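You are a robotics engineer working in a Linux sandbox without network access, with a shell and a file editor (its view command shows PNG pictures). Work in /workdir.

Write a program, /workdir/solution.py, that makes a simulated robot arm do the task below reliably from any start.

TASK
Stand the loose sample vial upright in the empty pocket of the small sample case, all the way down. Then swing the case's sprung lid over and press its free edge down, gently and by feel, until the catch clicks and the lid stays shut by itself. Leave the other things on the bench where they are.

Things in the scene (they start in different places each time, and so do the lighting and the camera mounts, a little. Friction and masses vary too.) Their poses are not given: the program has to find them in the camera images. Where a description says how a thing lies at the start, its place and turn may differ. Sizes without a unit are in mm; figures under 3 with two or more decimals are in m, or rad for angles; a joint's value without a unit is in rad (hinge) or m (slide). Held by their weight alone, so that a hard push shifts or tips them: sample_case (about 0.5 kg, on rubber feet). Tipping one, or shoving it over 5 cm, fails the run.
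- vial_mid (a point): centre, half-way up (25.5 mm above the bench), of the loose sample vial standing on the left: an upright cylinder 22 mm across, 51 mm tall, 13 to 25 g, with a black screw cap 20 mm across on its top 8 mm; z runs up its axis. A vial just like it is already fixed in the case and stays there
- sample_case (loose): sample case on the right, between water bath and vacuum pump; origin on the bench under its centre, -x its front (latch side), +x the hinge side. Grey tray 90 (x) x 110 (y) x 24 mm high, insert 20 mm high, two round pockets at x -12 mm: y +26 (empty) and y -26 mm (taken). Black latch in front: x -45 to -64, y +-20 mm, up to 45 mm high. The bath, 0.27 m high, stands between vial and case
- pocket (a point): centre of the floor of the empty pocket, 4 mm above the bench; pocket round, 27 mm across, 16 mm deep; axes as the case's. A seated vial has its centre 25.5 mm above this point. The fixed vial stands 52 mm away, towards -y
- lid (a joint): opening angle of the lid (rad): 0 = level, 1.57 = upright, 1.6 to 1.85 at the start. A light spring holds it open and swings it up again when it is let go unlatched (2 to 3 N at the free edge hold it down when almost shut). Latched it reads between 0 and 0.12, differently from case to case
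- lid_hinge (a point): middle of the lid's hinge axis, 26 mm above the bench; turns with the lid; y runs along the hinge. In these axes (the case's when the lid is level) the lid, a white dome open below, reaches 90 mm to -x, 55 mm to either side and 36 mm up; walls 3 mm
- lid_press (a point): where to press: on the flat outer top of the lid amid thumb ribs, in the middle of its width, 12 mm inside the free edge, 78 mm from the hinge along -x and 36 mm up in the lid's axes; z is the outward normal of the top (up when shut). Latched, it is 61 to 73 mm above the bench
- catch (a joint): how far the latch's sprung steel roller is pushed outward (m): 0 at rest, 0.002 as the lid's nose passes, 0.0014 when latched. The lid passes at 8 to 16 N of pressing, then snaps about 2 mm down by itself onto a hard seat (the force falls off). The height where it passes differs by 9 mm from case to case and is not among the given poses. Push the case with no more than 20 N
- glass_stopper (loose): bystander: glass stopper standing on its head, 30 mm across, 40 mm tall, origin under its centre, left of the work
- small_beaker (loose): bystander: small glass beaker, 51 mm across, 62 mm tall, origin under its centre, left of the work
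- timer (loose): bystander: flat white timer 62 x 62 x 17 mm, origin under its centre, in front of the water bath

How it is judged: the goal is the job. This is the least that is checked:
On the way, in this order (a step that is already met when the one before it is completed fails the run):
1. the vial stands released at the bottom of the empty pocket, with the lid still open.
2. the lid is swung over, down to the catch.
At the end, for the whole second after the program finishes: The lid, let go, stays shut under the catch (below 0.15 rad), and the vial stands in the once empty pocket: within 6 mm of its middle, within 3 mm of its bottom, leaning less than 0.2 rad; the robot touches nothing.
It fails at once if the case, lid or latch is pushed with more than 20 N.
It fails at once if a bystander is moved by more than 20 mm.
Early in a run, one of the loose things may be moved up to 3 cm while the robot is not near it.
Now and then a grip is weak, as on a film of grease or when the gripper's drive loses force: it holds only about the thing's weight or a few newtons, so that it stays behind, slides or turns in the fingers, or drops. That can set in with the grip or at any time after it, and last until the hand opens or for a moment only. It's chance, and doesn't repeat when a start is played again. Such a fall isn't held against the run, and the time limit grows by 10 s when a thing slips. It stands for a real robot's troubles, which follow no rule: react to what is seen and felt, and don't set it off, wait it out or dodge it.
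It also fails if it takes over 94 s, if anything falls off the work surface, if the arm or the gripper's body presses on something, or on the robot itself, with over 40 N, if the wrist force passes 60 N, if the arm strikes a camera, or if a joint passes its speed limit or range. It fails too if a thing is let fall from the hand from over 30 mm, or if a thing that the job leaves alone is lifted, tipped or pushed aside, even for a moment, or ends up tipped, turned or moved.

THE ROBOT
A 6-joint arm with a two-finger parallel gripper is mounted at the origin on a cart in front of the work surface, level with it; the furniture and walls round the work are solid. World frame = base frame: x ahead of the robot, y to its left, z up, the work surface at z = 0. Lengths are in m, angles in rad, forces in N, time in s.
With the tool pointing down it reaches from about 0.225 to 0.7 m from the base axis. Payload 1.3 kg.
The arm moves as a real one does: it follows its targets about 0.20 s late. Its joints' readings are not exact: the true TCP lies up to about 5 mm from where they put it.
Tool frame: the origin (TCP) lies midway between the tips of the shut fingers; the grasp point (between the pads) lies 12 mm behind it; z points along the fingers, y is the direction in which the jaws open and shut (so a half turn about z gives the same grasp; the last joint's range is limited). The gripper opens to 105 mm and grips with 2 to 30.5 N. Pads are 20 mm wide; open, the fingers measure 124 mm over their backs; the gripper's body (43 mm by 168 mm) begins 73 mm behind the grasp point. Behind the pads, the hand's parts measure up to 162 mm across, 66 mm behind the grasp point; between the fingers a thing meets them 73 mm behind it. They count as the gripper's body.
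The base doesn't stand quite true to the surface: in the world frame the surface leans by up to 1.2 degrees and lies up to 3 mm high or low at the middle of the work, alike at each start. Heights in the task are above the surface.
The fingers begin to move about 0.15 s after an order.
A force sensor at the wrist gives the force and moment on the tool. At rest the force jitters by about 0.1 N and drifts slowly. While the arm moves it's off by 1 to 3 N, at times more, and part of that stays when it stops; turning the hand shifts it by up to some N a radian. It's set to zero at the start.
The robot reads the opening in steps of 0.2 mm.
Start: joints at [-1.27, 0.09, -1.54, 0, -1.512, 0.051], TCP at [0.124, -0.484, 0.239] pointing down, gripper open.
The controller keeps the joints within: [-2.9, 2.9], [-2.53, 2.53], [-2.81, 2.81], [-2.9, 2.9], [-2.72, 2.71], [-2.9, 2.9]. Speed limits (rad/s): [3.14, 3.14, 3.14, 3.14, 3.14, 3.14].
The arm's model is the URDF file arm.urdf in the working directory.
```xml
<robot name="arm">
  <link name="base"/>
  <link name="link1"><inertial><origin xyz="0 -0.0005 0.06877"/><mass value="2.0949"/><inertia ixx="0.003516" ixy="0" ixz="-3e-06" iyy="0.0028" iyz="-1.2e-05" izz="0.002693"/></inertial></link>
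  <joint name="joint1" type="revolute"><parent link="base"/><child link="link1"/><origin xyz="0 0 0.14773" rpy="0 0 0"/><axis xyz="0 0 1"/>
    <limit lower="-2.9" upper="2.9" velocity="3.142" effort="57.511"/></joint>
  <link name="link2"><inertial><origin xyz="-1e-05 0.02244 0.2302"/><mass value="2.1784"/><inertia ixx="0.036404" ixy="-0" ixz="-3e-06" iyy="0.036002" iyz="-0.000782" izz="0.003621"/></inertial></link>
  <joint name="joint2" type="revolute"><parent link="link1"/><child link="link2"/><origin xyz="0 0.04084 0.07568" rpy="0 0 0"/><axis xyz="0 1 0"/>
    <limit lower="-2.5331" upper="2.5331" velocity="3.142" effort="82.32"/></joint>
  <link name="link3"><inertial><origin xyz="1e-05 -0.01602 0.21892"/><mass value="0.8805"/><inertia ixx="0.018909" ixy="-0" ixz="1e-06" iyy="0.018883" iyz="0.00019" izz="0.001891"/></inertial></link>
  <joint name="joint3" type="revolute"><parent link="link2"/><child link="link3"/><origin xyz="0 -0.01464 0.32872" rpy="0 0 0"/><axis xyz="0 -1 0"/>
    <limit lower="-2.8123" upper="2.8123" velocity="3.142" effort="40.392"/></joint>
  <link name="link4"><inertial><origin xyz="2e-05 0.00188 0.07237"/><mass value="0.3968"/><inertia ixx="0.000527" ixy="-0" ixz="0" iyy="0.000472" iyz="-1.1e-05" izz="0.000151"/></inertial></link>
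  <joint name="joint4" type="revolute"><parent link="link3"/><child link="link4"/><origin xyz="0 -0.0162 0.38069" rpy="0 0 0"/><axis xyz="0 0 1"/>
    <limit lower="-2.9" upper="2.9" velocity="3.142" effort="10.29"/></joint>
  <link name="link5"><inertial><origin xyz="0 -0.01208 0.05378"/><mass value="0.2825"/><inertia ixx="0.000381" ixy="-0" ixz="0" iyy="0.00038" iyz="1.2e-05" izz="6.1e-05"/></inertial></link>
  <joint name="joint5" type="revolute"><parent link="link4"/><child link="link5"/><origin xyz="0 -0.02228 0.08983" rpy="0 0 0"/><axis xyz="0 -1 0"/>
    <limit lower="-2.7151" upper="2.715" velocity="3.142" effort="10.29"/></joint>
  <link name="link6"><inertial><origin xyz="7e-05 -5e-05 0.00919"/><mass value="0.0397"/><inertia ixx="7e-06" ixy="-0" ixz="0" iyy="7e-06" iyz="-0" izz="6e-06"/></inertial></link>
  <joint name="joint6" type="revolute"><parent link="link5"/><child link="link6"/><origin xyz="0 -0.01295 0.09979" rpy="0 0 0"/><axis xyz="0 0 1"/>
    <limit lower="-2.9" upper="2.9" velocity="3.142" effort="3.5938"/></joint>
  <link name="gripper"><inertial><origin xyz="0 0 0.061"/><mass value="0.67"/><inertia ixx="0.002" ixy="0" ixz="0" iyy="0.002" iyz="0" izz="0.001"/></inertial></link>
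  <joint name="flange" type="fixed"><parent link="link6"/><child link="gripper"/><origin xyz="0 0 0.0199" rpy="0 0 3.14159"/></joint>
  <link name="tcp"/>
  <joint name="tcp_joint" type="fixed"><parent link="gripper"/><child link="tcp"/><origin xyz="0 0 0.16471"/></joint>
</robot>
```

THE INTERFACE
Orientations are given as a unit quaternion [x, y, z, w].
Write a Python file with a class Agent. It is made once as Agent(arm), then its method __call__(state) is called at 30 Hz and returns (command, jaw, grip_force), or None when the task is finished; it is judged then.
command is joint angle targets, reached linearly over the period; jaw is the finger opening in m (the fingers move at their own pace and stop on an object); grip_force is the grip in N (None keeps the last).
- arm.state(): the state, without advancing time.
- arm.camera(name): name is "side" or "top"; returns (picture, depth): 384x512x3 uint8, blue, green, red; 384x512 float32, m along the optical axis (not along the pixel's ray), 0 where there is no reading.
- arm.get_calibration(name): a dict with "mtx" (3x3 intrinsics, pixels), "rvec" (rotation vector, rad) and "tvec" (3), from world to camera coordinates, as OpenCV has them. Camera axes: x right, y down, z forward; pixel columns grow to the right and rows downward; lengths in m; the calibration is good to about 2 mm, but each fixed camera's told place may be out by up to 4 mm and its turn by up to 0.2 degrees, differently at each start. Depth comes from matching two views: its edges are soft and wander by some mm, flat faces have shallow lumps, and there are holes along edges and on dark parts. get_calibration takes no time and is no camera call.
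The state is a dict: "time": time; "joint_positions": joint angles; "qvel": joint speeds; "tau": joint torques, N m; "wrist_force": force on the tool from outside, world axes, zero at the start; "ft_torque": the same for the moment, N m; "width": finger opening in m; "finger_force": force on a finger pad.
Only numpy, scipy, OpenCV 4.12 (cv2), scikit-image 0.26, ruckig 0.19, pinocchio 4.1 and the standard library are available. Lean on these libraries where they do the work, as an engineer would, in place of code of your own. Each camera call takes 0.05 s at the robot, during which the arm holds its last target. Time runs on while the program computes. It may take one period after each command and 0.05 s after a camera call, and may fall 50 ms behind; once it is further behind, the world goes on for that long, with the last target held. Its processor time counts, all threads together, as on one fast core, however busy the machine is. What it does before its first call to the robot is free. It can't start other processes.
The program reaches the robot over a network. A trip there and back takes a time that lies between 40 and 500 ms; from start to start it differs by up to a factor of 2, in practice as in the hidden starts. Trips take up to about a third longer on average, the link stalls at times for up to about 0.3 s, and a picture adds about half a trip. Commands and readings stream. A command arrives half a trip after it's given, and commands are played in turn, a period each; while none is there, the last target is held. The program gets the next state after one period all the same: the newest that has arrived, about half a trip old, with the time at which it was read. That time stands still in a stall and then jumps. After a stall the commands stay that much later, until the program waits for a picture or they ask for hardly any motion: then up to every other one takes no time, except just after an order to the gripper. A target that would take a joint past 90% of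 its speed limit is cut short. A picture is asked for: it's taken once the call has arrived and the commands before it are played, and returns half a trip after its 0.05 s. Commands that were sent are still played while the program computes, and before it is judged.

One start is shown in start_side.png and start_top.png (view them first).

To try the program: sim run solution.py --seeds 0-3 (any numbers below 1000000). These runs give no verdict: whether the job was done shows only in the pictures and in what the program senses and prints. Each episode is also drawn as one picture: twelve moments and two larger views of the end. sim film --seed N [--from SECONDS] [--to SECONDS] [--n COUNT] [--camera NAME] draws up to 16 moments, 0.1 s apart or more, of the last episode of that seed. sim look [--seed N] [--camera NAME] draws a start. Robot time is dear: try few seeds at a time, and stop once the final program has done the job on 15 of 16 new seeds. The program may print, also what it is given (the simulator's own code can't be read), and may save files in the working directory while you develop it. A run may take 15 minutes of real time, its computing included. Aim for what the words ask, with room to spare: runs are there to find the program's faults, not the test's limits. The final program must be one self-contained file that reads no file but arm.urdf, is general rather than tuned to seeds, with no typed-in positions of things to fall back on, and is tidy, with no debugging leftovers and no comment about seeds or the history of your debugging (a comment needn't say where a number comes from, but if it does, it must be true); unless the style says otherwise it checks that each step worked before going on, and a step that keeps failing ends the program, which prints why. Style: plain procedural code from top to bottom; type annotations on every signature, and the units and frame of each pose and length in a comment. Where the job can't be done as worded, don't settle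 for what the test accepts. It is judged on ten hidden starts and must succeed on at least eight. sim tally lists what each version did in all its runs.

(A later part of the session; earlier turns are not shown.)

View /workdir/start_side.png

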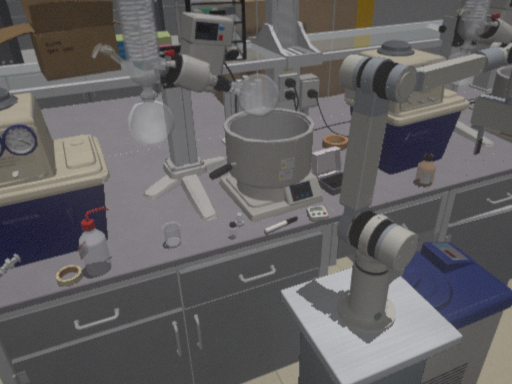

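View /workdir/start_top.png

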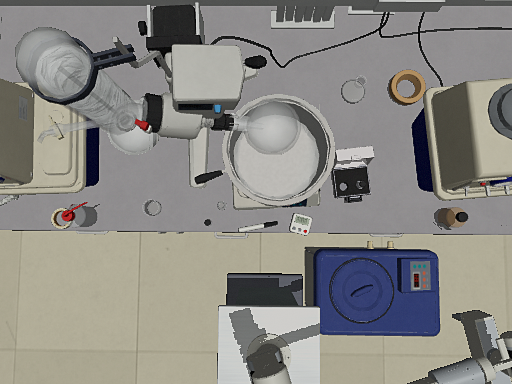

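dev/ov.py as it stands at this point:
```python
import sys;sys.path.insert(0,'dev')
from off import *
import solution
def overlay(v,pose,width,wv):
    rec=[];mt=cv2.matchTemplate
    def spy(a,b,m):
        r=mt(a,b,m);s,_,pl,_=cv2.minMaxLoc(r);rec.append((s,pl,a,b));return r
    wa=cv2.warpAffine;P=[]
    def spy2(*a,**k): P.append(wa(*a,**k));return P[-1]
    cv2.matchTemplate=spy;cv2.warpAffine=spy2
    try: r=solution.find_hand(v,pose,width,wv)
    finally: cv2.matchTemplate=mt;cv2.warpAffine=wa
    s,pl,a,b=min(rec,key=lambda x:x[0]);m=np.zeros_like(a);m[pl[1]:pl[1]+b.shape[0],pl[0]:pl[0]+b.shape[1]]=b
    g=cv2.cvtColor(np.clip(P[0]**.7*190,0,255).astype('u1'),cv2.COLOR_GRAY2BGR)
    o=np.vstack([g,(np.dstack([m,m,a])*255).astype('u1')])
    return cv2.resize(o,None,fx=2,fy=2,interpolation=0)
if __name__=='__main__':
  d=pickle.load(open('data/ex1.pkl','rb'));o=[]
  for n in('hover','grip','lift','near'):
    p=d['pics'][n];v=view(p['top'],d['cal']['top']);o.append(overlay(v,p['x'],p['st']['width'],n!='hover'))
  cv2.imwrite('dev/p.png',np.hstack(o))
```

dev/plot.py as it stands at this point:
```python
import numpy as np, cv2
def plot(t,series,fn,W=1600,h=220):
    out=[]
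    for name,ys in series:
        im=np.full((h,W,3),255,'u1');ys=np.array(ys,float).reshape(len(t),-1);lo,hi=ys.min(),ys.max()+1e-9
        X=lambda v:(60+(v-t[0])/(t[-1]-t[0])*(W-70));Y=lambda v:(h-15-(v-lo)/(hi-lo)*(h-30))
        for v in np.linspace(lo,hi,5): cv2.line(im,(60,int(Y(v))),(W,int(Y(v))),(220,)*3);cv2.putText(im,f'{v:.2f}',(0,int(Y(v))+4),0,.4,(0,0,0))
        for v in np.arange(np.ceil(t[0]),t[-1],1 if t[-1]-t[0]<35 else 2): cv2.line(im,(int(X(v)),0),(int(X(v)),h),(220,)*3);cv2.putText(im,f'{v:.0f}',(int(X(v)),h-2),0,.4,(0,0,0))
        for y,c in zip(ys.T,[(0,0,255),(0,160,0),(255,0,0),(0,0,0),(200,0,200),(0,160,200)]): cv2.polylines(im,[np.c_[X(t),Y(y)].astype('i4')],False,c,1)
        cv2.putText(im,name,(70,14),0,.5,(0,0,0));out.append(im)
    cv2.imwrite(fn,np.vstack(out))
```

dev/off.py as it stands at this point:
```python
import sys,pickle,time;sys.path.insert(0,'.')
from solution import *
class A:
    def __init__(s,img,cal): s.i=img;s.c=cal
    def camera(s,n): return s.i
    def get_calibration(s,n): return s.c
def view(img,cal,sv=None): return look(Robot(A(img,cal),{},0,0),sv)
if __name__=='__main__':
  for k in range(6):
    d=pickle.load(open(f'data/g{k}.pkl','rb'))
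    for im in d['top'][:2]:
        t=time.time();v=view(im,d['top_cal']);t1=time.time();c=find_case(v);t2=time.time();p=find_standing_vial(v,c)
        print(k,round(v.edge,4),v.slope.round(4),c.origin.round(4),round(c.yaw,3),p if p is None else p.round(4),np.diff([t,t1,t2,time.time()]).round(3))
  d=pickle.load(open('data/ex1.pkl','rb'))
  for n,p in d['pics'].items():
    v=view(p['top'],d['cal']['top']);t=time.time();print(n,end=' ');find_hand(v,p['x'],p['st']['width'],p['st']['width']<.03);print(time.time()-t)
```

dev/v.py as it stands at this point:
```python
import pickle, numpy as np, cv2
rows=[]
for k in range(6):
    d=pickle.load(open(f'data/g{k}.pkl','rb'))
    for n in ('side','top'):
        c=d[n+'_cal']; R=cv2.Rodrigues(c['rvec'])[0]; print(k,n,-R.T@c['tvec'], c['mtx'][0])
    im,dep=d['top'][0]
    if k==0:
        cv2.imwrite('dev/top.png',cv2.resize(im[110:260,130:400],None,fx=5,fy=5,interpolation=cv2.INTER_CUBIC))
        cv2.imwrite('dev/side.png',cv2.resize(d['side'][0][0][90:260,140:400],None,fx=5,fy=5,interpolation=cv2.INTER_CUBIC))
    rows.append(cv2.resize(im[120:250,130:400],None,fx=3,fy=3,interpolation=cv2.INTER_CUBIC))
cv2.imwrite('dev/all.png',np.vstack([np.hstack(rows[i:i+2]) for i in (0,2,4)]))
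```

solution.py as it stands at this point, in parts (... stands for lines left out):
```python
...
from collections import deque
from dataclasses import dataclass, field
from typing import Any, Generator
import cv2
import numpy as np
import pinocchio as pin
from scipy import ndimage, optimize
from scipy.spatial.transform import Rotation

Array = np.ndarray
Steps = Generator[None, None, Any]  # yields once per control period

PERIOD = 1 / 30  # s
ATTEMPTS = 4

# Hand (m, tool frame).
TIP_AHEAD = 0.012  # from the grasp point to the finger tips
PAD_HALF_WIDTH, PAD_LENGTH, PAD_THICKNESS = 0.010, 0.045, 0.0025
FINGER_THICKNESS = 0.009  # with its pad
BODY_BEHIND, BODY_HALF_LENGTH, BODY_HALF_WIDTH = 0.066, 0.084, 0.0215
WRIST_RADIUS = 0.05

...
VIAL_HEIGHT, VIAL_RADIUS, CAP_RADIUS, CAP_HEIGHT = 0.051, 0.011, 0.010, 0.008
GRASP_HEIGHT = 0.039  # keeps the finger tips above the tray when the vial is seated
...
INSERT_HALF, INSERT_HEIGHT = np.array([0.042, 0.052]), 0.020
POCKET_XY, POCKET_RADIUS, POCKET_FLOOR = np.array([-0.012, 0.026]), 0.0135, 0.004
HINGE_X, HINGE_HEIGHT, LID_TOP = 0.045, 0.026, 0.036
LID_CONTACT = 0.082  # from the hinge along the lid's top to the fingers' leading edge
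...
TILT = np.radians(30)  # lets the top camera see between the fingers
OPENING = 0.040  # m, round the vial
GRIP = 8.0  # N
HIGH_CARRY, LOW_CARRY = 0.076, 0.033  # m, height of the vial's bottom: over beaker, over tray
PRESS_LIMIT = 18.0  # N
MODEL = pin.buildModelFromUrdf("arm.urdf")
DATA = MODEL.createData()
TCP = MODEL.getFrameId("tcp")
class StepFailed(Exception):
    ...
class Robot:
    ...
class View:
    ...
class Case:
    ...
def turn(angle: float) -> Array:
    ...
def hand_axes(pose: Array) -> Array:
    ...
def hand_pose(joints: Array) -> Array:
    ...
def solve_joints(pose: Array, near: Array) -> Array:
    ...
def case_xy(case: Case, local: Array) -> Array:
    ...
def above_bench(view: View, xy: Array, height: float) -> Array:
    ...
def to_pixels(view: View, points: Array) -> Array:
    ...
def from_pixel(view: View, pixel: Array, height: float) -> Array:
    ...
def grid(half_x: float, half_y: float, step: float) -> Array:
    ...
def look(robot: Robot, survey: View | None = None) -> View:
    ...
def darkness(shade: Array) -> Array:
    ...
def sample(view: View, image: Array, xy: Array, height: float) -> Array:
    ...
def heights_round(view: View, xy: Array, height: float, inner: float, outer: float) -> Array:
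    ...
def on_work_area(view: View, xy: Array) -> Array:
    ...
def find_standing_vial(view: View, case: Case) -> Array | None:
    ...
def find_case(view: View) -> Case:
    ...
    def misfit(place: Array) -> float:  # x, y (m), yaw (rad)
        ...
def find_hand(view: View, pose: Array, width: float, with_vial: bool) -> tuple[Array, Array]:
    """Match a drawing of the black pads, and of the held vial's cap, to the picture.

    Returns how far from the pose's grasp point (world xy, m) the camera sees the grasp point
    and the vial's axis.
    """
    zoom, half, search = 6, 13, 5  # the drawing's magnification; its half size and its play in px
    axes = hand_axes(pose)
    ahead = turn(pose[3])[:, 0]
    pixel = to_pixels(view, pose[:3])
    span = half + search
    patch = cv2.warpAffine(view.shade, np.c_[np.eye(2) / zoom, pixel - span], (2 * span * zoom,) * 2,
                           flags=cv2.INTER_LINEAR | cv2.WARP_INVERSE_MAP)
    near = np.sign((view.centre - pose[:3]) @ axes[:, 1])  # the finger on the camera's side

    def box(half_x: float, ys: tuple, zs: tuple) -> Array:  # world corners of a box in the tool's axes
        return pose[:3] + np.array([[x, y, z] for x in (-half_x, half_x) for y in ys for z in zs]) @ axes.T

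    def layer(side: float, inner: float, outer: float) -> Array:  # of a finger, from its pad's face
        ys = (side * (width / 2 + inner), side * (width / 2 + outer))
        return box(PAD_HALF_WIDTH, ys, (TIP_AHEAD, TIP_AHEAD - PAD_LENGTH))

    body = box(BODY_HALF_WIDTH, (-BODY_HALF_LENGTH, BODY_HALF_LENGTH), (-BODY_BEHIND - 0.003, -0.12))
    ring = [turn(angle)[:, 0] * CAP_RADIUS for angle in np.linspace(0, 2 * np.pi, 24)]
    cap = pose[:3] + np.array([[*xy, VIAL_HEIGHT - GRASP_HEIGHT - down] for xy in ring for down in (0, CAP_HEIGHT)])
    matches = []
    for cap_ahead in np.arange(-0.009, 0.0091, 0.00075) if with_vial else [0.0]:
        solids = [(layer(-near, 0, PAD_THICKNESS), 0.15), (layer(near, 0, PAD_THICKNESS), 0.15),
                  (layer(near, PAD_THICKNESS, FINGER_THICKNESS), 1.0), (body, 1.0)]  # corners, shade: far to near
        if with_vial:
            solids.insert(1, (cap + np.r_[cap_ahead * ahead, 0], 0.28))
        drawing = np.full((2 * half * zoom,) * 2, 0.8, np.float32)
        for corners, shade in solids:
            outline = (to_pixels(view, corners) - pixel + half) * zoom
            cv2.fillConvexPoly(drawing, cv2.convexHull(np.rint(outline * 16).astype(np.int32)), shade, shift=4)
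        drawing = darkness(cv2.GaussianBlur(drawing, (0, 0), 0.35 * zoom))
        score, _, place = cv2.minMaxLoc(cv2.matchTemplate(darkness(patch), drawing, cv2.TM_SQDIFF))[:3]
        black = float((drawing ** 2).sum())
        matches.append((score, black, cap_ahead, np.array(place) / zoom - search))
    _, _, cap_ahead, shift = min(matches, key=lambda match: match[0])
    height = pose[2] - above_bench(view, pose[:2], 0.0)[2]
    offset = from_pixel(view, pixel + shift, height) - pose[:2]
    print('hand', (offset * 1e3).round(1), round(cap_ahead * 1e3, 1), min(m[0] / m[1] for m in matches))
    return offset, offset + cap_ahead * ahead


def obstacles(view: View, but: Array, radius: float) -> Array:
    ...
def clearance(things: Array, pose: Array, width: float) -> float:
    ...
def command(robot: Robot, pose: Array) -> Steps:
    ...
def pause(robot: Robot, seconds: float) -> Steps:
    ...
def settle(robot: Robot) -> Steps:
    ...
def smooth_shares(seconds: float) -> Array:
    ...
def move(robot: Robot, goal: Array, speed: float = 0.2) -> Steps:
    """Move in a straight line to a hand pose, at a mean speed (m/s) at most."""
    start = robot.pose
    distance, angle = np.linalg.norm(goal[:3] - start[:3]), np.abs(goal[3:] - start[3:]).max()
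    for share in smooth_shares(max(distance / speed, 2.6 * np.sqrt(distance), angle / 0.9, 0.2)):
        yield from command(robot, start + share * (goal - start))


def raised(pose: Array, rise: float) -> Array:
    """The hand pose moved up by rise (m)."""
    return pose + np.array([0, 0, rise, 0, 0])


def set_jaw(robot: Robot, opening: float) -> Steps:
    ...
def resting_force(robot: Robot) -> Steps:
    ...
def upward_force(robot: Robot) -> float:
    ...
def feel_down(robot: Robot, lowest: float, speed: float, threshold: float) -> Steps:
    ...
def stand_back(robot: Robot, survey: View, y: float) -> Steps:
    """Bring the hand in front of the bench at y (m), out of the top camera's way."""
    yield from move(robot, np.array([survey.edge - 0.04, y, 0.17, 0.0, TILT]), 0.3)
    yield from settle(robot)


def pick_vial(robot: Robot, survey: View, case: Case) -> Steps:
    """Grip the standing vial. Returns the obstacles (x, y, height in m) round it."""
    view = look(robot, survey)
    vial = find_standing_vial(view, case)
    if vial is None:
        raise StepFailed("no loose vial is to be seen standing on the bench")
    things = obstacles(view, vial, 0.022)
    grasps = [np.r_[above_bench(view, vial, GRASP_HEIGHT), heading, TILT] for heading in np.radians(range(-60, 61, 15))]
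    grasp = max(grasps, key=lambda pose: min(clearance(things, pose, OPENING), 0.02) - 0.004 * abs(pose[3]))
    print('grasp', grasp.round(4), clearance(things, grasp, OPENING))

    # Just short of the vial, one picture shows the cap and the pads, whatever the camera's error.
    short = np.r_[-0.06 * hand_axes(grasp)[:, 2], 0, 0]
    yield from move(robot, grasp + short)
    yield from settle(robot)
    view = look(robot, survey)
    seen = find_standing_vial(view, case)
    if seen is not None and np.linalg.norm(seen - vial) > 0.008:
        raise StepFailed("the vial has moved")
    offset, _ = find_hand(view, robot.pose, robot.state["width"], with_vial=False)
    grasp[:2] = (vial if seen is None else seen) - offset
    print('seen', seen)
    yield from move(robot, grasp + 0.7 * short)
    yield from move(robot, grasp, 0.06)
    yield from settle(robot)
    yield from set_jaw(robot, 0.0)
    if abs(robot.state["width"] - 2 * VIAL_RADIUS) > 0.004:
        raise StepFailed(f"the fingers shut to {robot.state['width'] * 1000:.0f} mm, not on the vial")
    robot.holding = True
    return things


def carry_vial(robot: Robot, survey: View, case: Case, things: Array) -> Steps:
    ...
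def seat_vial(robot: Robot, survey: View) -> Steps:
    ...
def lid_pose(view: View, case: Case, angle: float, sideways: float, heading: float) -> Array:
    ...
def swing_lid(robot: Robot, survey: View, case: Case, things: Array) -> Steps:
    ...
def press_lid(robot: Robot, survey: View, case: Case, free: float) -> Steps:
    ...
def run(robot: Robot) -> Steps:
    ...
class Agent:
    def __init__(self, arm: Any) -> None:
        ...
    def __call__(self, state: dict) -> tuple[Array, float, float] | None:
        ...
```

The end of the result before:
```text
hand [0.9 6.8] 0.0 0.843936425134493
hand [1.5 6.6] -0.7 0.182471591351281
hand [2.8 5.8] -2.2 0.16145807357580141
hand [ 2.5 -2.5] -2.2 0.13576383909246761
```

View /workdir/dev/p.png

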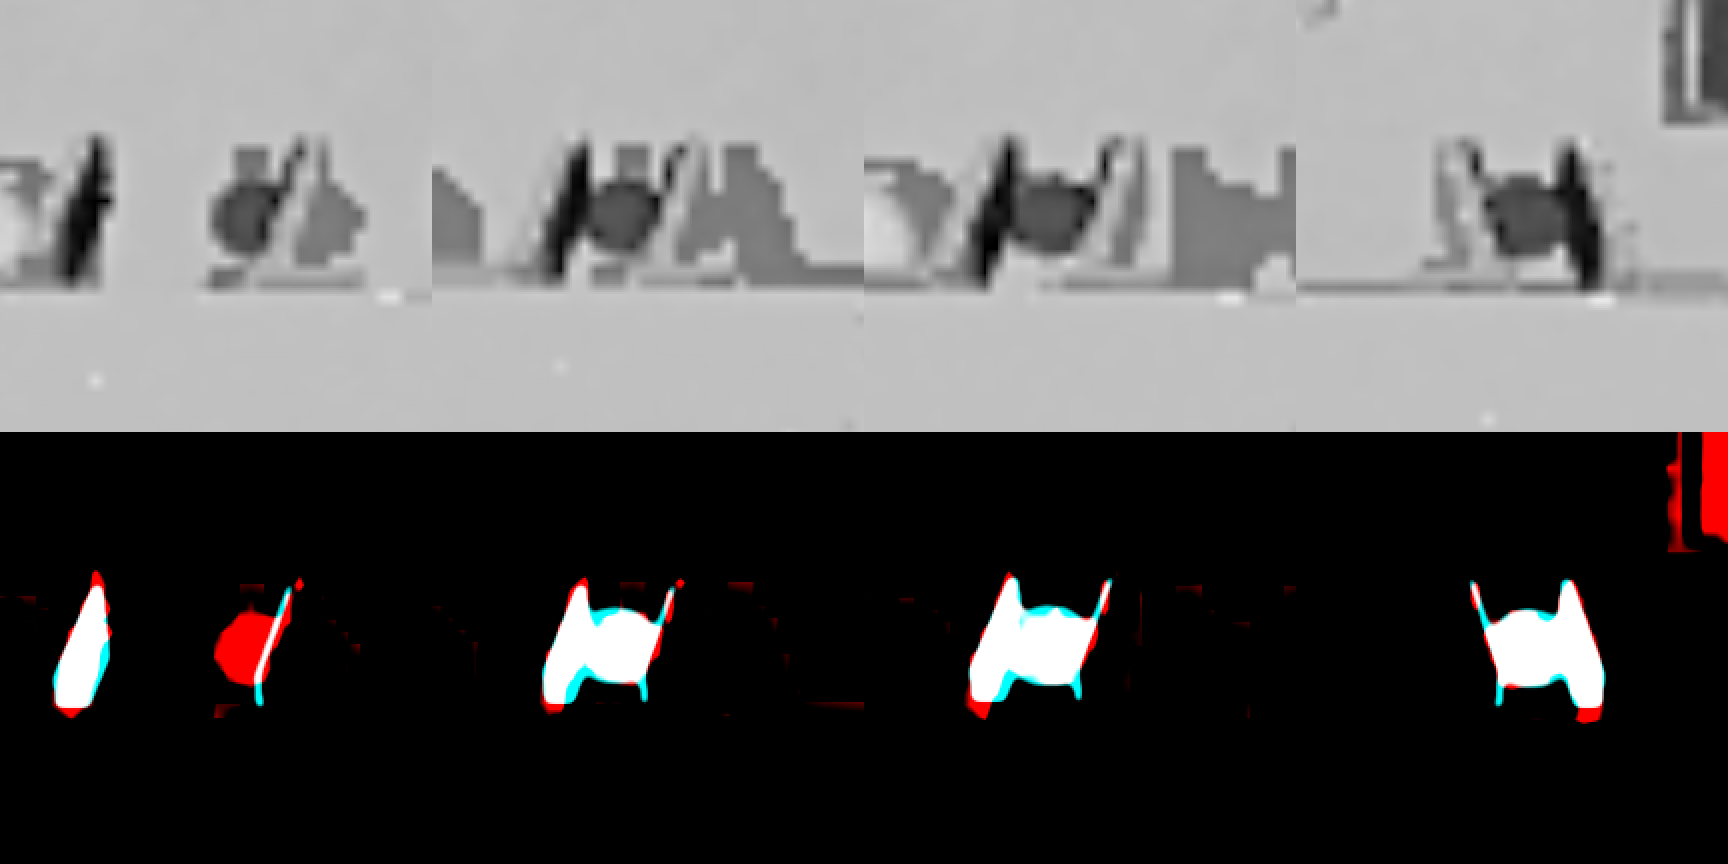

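```bash
cd /workdir; sed -i 's/(-BODY_BEHIND - 0.003, -0.12)/(-BODY_BEHIND - 0.009, -0.12)/' solution.py; python3 dev/ov.py
cat > dev/tail.py <<'E'


import pickle as _pk, glob as _gl, sys as _sys
_Base = Agent
class _Arm:
    def __init__(s, arm, owner): s.a = arm; s.o = owner
    def state(s): return s.a.state()
    def get_calibration(s, n): return s.a.get_calibration(n)
    def camera(s, n):
        r = s.a.camera(n); R = s.o.robot
        s.o.pics.append(dict(img=r, cam=n, pose=R.pose.copy(), st=R.state, fn=_sys._getframe(2).f_code.co_name)); return r
class Agent(_Base):
    def __init__(s, arm):
        s.log = []; s.pics = []; s.cal = {n: arm.get_calibration(n) for n in ('top', 'side')}
        super().__init__(_Arm(arm, s))
    def __call__(s, st):
        try: r = super().__call__(st)
        except Exception:
            import traceback; print(traceback.format_exc()); r = None
        g = s.steps; names = []
        while g is not None and getattr(g, 'gi_frame', None) is not None:
            names.append(g.gi_code.co_name); g = g.gi_yieldfrom
        s.log.append(dict(st, cmd=s.robot.joints.copy(), pose=s.robot.pose.copy(), jaw=s.robot.jaw, fn=names))
        if r is None:
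            k = len(_gl.glob('/workdir/data/r*.pkl')); print('log', k)
            _pk.dump(dict(log=s.log, pics=s.pics, cal=s.cal), open(f'/workdir/data/r{k}.pkl', 'wb'))
        return r
E
cat > dev/go.sh <<'E'
cd /workdir; cat solution.py $2 dev/tail.py > dev/logged.py; sim run dev/logged.py --seeds $1
E
cat > dev/pl.py <<'E'
import sys,pickle;sys.path[:0]=['.','dev']
from solution import *; from plot import plot
L=pickle.load(open(f'data/r{sys.argv[1]}.pkl','rb'))['log']
last=None
for l in L:
    f=[x for x in l['fn'] if x not in('command','move','settle','pause','run')]
    if f!=last: print(round(l['time'],1),'/'.join(f),end=' | ');last=f
if len(sys.argv)>2: L=[l for l in L if float(sys.argv[2])<l['time']<float(sys.argv[3])]
g=lambda k:np.array([l[k] for l in L])
p=np.array([hand_pose(q) for q in g('joint_positions')]);c=g('pose')
plot(g('time'),[('z',np.c_[p[:,2],c[:,2]]*1e3),('err',(p-c)[:,:3]*1e3),('F',g('wrist_force')),('M',g('ft_torque')),('w',np.c_[g('width'),g('jaw'),g('finger_force')/1e3]*1e3)],'dev/p.png')
E
cat > dev/dry.py <<'E'
import sys;sys.path[:0]=['.','dev']
from off import *
import solution as S
S.find_hand=lambda *a,**k:(np.zeros(2),np.zeros(2))
for k in range(6):
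    d=pickle.load(open(f'data/g{k}.pkl','rb'));arm=A(d['top'][0],d['top_cal']);st=dict(d['state']);arm.state=lambda:st
    ag=S.Agent(arm);Q=[]
    while (r:=ag(st)) is not None:
        Q.append(r[0]);st=dict(st,joint_positions=r[0],width=max(r[1],.0215),finger_force=10,time=st['time']+1/30)
    Q=np.array(Q);print('T',len(Q)/30,'v',(abs(np.diff(Q,axis=0)).max(0)*30).round(2),Q.min(0).round(2),Q.max(0).round(2))
E
python3 dev/dry.py
```

```text
hand [2.9 6.4] 0.0 0.7433666327309748
hand [3.  6.2] -2.2 0.172543363263888
hand [2.8 6.3] -2.2 0.1550493411104774
hand [ 2.5 -2.5] -2.2 0.11223573907620958
0.38822355284056004 [-0.0127357   0.00423312] Case(origin=array([ 0.48504333, -0.3014753 ]), yaw=np.float64(-0.0731500148221137)) [0.44352565 0.33236507]
grasp [0.4435 0.3324 0.0407 1.0472 0.5236] 0.019252291541381493
seen [0.44352565 0.33236507]
case Case(origin=array([ 0.48504333, -0.3014753 ]), yaw=np.float64(-0.0731500148221137))
touch None
lid [ 0.608 -0.311  0.091 -1.644  0.   ] 0 0.0 0.06109575685290346
free 0.04439812753495863 held 0.04439812753495863
press -0.08121951219512182 0.0 0.0
T 35.4 v [1.97 0.96 1.2  2.08 1.   3.84] [-1.27 -0.71 -2.38 -0.55 -1.51 -1.09] [ 1.05  0.75 -0.96  0.5  -0.56  1.29]
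0.3861407159444707 [-0.01210322  0.00173124] Case(origin=array([ 0.49787524, -0.29827942]), yaw=np.float64(0.09163258169472618)) [0.41267601 0.19122344]
grasp [0.4127 0.1912 0.04   0.     0.5236] 0.03846875324399047
seen [0.41267601 0.19122344]
case Case(origin=array([ 0.49787524, -0.29827942]), yaw=np.float64(0.09163258169472618))
touch None
lid [ 0.621 -0.287  0.092 -1.479  0.   ] 0 0.0 0.06658832336526675
free 0.022575557008133698 held 0.022575557008133698
press -0.08121951219512182 0.0 0.0
T 32.86666666666667 v [1.78 0.87 1.12 1.19 0.9  2.62] [-1.27 -0.77 -2.43 -0.61 -1.51 -1.14] [ 0.82  0.75 -0.95  0.57 -0.57  1.12]
0.389387950779309 [-0.01227839  0.00606211] Case(origin=array([ 0.51552726, -0.31724593]), yaw=np.float64(-0.04985292781428528)) [0.44063616 0.26772203]
grasp [0.4406 0.2677 0.041  1.0472 0.5236] 0.02015516181850266
seen [0.44063616 0.26772203]
case Case(origin=array([ 0.51552726, -0.31724593]), yaw=np.float64(-0.04985292781428528))
touch None
lid [ 0.639 -0.323  0.09  -1.621  0.   ] 0 0.0 0.040064785500193656
free 0.004248141126572963 held 0.004248141126572963
press -0.08121951219512182 0.0 0.0
T 35.2 v [1.87 0.96 1.32 2.13 0.96 3.95] [-1.27 -0.72 -2.4  -0.53 -1.54 -1.12] [ 0.96  0.87 -0.76  0.53 -0.59  1.19]
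0.38373856197459916 [-0.01503845  0.0045766 ] Case(origin=array([ 0.52505746, -0.34258611]), yaw=np.float64(0.2013607298113197)) [0.48502    0.18521347]
grasp [0.485  0.1852 0.0395 0.     0.5236] 0.024339059172951275
seen [0.48502    0.18521347]
case Case(origin=array([ 0.52505746, -0.34258611]), yaw=np.float64(0.2013607298113197))
touch None
lid [ 0.646 -0.318  0.09  -1.369  0.   ] 0 0.0 0.04719707829123021
free 0.030348538159353153 held 0.030348538159353153
press -0.08121951219512182 0.0 0.0
T 33.766666666666666 v [1.77 0.96 1.16 1.2  0.86 2.75] [-1.27 -0.78 -2.43 -0.55 -1.55 -1.29] [ 0.81  0.88 -0.73  0.6  -0.51  0.98]
0.3805118558703393 [-0.01502902  0.00335563] Case(origin=array([ 0.52945498, -0.34008095]), yaw=np.float64(-0.0562973876933542)) [0.40742625 0.19007376]
grasp [0.4074 0.1901 0.0404 0.     0.5236] 0.04590330538987987
seen [0.40742625 0.19007376]
case Case(origin=array([ 0.52945498, -0.34008095]), yaw=np.float64(-0.0562973876933542))
touch None
lid [ 0.654 -0.322  0.09  -1.627  0.   ] 0.025 0.0 0.04021904060180244
free 0.06054948291802903 held 0.06054948291802903
press -0.08121951219512182 0.0 0.0
T 33.3 v [1.82 0.92 1.3  1.15 0.96 2.64] [-1.27 -0.79 -2.45 -0.61 -1.57 -1.18] [ 0.83  0.92 -0.66  0.5  -0.57  1.2 ]
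0.38766897648836623 [-0.01372658  0.00347041] Case(origin=array([ 0.46773885, -0.33866664]), yaw=np.float64(-0.008545479475046872)) [0.52336024 0.42311809]
grasp [0.5234 0.4231 0.0397 0.     0.5236] -0.0012437160433797795
seen [0.52336024 0.42311809]
case Case(origin=array([ 0.46773885, -0.33866664]), yaw=np.float64(-0.008545479475046872))
touch None
lid [ 0.591 -0.34   0.091 -1.579  0.   ] 0 0.0 0.035951310678508736
free -0.024178095353963834 held -0.024178095353963834
press -0.08121951219512182 0.0 0.0
T 35.7 v [2.   1.16 1.12 1.19 0.9  2.58] [-1.27 -0.69 -2.41 -0.59 -1.51 -1.16] [ 1.15  0.74 -0.96  0.57 -0.66  1.39]
```

```bash
cd /workdir; python3 - <<'E'
s=open('solution.py').read()
old=s[s.index("    distance, angle = np.linalg.norm(goal[:3]"):s.index("def raised(")]
new='''    path = [robot.joints]
    for share in np.linspace(0.1, 1, 10):
        path.append(solve_joints(start + share * (goal - start), path[-1]))
    travel = 10 * np.abs(np.diff(path, axis=0)).max()  # rad, of the fastest joint at its fastest
    distance = np.linalg.norm(goal[:3] - start[:3])
    for share in smooth_shares(max(distance / speed, 2.6 * np.sqrt(distance), travel / JOINT_SPEED, 0.2)):
        yield from command(robot, start + share * (goal - start))


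'''
s=s.replace(old,new).replace("ATTEMPTS = 4\n","ATTEMPTS = 4\nJOINT_SPEED = 1.15  # rad/s, mean; the peak of a move is 1.9 times this\n")
open('solution.py','w').write(s)
import sys;sys.path[:0]=['.','dev']
from off import *
out=[]
for k in (0,2,5):
    d=pickle.load(open(f'data/g{k}.pkl','rb'));v=view(d['top'][0],d['top_cal']);c=find_case(v);p=find_standing_vial(v,c);th=obstacles(v,p,.022)
    print([round(1e3*clearance(th,np.r_[p,.04,h,TILT],.04)) for h in np.radians(range(-60,61,15))])
    im=np.zeros((600,600,3),'u1');cm=cv2.applyColorMap(np.clip(th[:,2]/.3*255,0,255).astype('u1')[:,None],cv2.COLORMAP_TURBO)[:,0]
    for t,cc in zip(th,cm): cv2.circle(im,(int(300-(t[1]-p[1])*2000),int(300-(t[0]-p[0])*2000)),3,cc.tolist(),-1)
    cv2.circle(im,(300,300),22,(255,255,255));out.append(im)
cv2.imwrite('dev/p.png',np.hstack(out))
E
python3 dev/dry.py | grep ^T
```

View /workdir/dev/p.png

```text
[2, -1, -3, -2, -2, 2, 8, 14, 19]
[17, 14, 11, 12, 12, 10, 11, 15, 20]
[-25, -25, -25, -13, -1, -3, -3, -3, 1]
T 39.266666666666666 v [1.97 0.96 1.2  1.16 0.57 2.1 ] [-1.27 -0.71 -2.38 -0.55 -1.51 -1.09] [ 1.05  0.75 -0.96  0.5  -0.56  1.29]
T 34.56666666666667 v [1.78 0.85 1.12 1.1  0.65 2.07] [-1.27 -0.77 -2.43 -0.61 -1.51 -1.14] [ 0.82  0.75 -0.95  0.57 -0.57  1.12]
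T 38.96666666666667 v [1.87 0.96 1.32 1.18 0.6  2.15] [-1.27 -0.72 -2.4  -0.53 -1.54 -1.12] [ 0.96  0.87 -0.76  0.53 -0.59  1.19]
T 35.2 v [1.77 0.89 1.16 1.09 0.72 2.03] [-1.27 -0.78 -2.43 -0.55 -1.55 -1.29] [ 0.81  0.88 -0.73  0.6  -0.51  0.98]
T 35.2 v [1.82 0.92 1.3  1.13 0.65 2.13] [-1.27 -0.79 -2.45 -0.61 -1.57 -1.18] [ 0.83  0.92 -0.66  0.5  -0.57  1.2 ]
T 37.36666666666667 v [2.   1.16 1.12 1.04 0.6  1.97] [-1.27 -0.69 -2.41 -0.59 -1.51 -1.16] [ 1.15  0.74 -0.96  0.57 -0.66  1.39]
```

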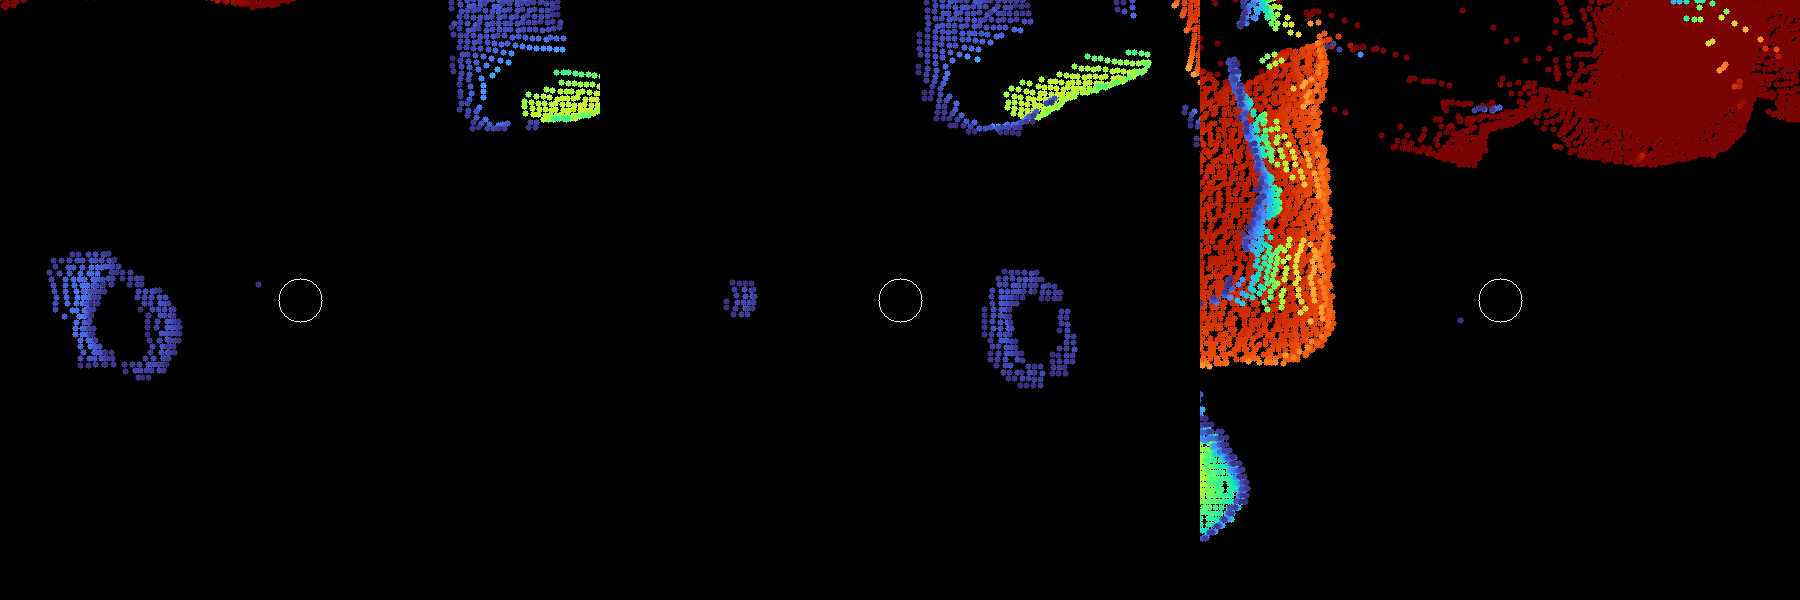

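```bash
cd /workdir; python3 - <<'E'
s=open('solution.py').read()
s=s.replace("obstacles(view, vial, 0.022)","obstacles(view, vial, 0.03)")
s=s.replace("min(clearance(things, pose, OPENING), 0.02) - 0.004","min(clearance(things, pose, OPENING), 0.015) - 0.005")
s=s.replace("""    offset, _ = find_hand(view, robot.pose, robot.state["width"], with_vial=False)\n""","")
s=s.replace("""    things = obstacles(view, vial""","""    offset, _ = find_hand(view, robot.pose, robot.state["width"], with_vial=False)\n    things = obstacles(view, vial""")
s=s.replace("survey.edge - 0.04, y, 0.17,","survey.edge - 0.04, y, 0.13,")
open('solution.py','w').write(s)
E
bash dev/go.sh 0; python3 dev/pl.py 0
```

View /workdir/dev/p.png

```text
seed 0: ran (55.46 s, 0.51 s of it while the program computed)
  peaks (forces smoothed over 0.04 s; joint_speed as a share of its limit): {'wrist_N': 12.24, 'joint_speed': 0.59}
  printed:
    0.3891905450039008 [-0.01068963  0.00511514] Case(origin=array([ 0.48503898, -0.30152258]), yaw=np.float64(-0.07303511861163005)) [0.44353936 0.3322794 ]
    hand [2.8 6.2] 0.0 0.43684199431967763
    grasp [0.4527 0.3457 0.0409 0.     0.5236] 0.017049729973077563
    seen [0.45271541 0.3457182 ]
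    hand [ 3.  -2.5] 0.0 0.18015901318163852
    case Case(origin=array([ 0.4850374, -0.3015296]), yaw=np.float64(-0.07302519746314037))
    touch 0.0012157049916053653
    lid [ 0.605 -0.308  0.091 -1.644  0.   ] 0 0.0 0.06496374211229737
    free 0.018211801113989276 held 2.4667717386758072
    press 0.06146341463414779 10.438618538339945 7.92681247827801
    log 0
seed 0 drawn, picture: /workdir/pics/film_9_0.png
1 run
0.0  | 1.8 stand_back | 4.5 pick_vial | 8.2 pick_vial/set_jaw | 8.7 carry_vial | 13.4 seat_vial | 14.7 seat_vial/resting_force | 15.5 seat_vial/feel_down | 18.4 seat_vial | 20.4 seat_vial/set_jaw | 20.9 seat_vial | 21.6 swing_lid | 26.7 swing_lid/resting_force | 27.6 swing_lid | 30.8 swing_lid/resting_force | 33.0 press_lid | 49.4 stand_back | 53.9  |
```

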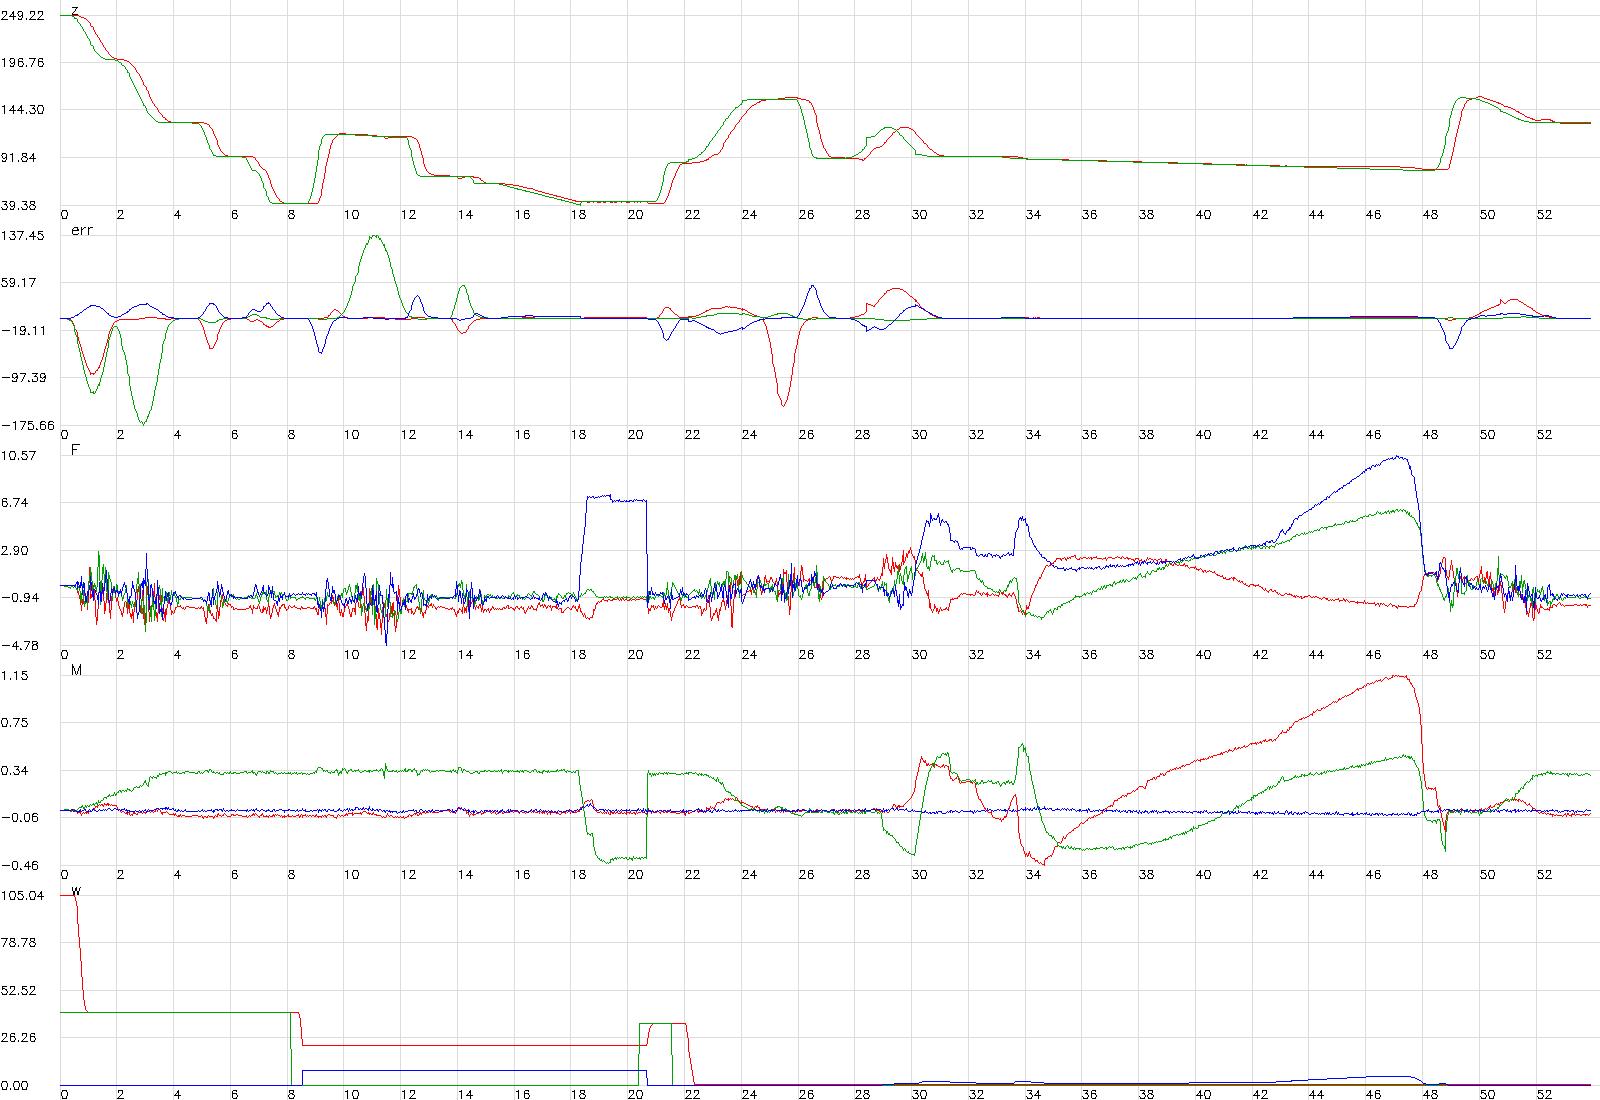

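```bash
cd /workdir; python3 dev/pl.py 0 31 48.3 >/dev/null; cp dev/p.png dev/p2.png;  python3 dev/pl.py 0 15 21 >/dev/null
```

View /workdir/dev/p.png

View /workdir/dev/p2.png

View /workdir/pics/film_9_0.png

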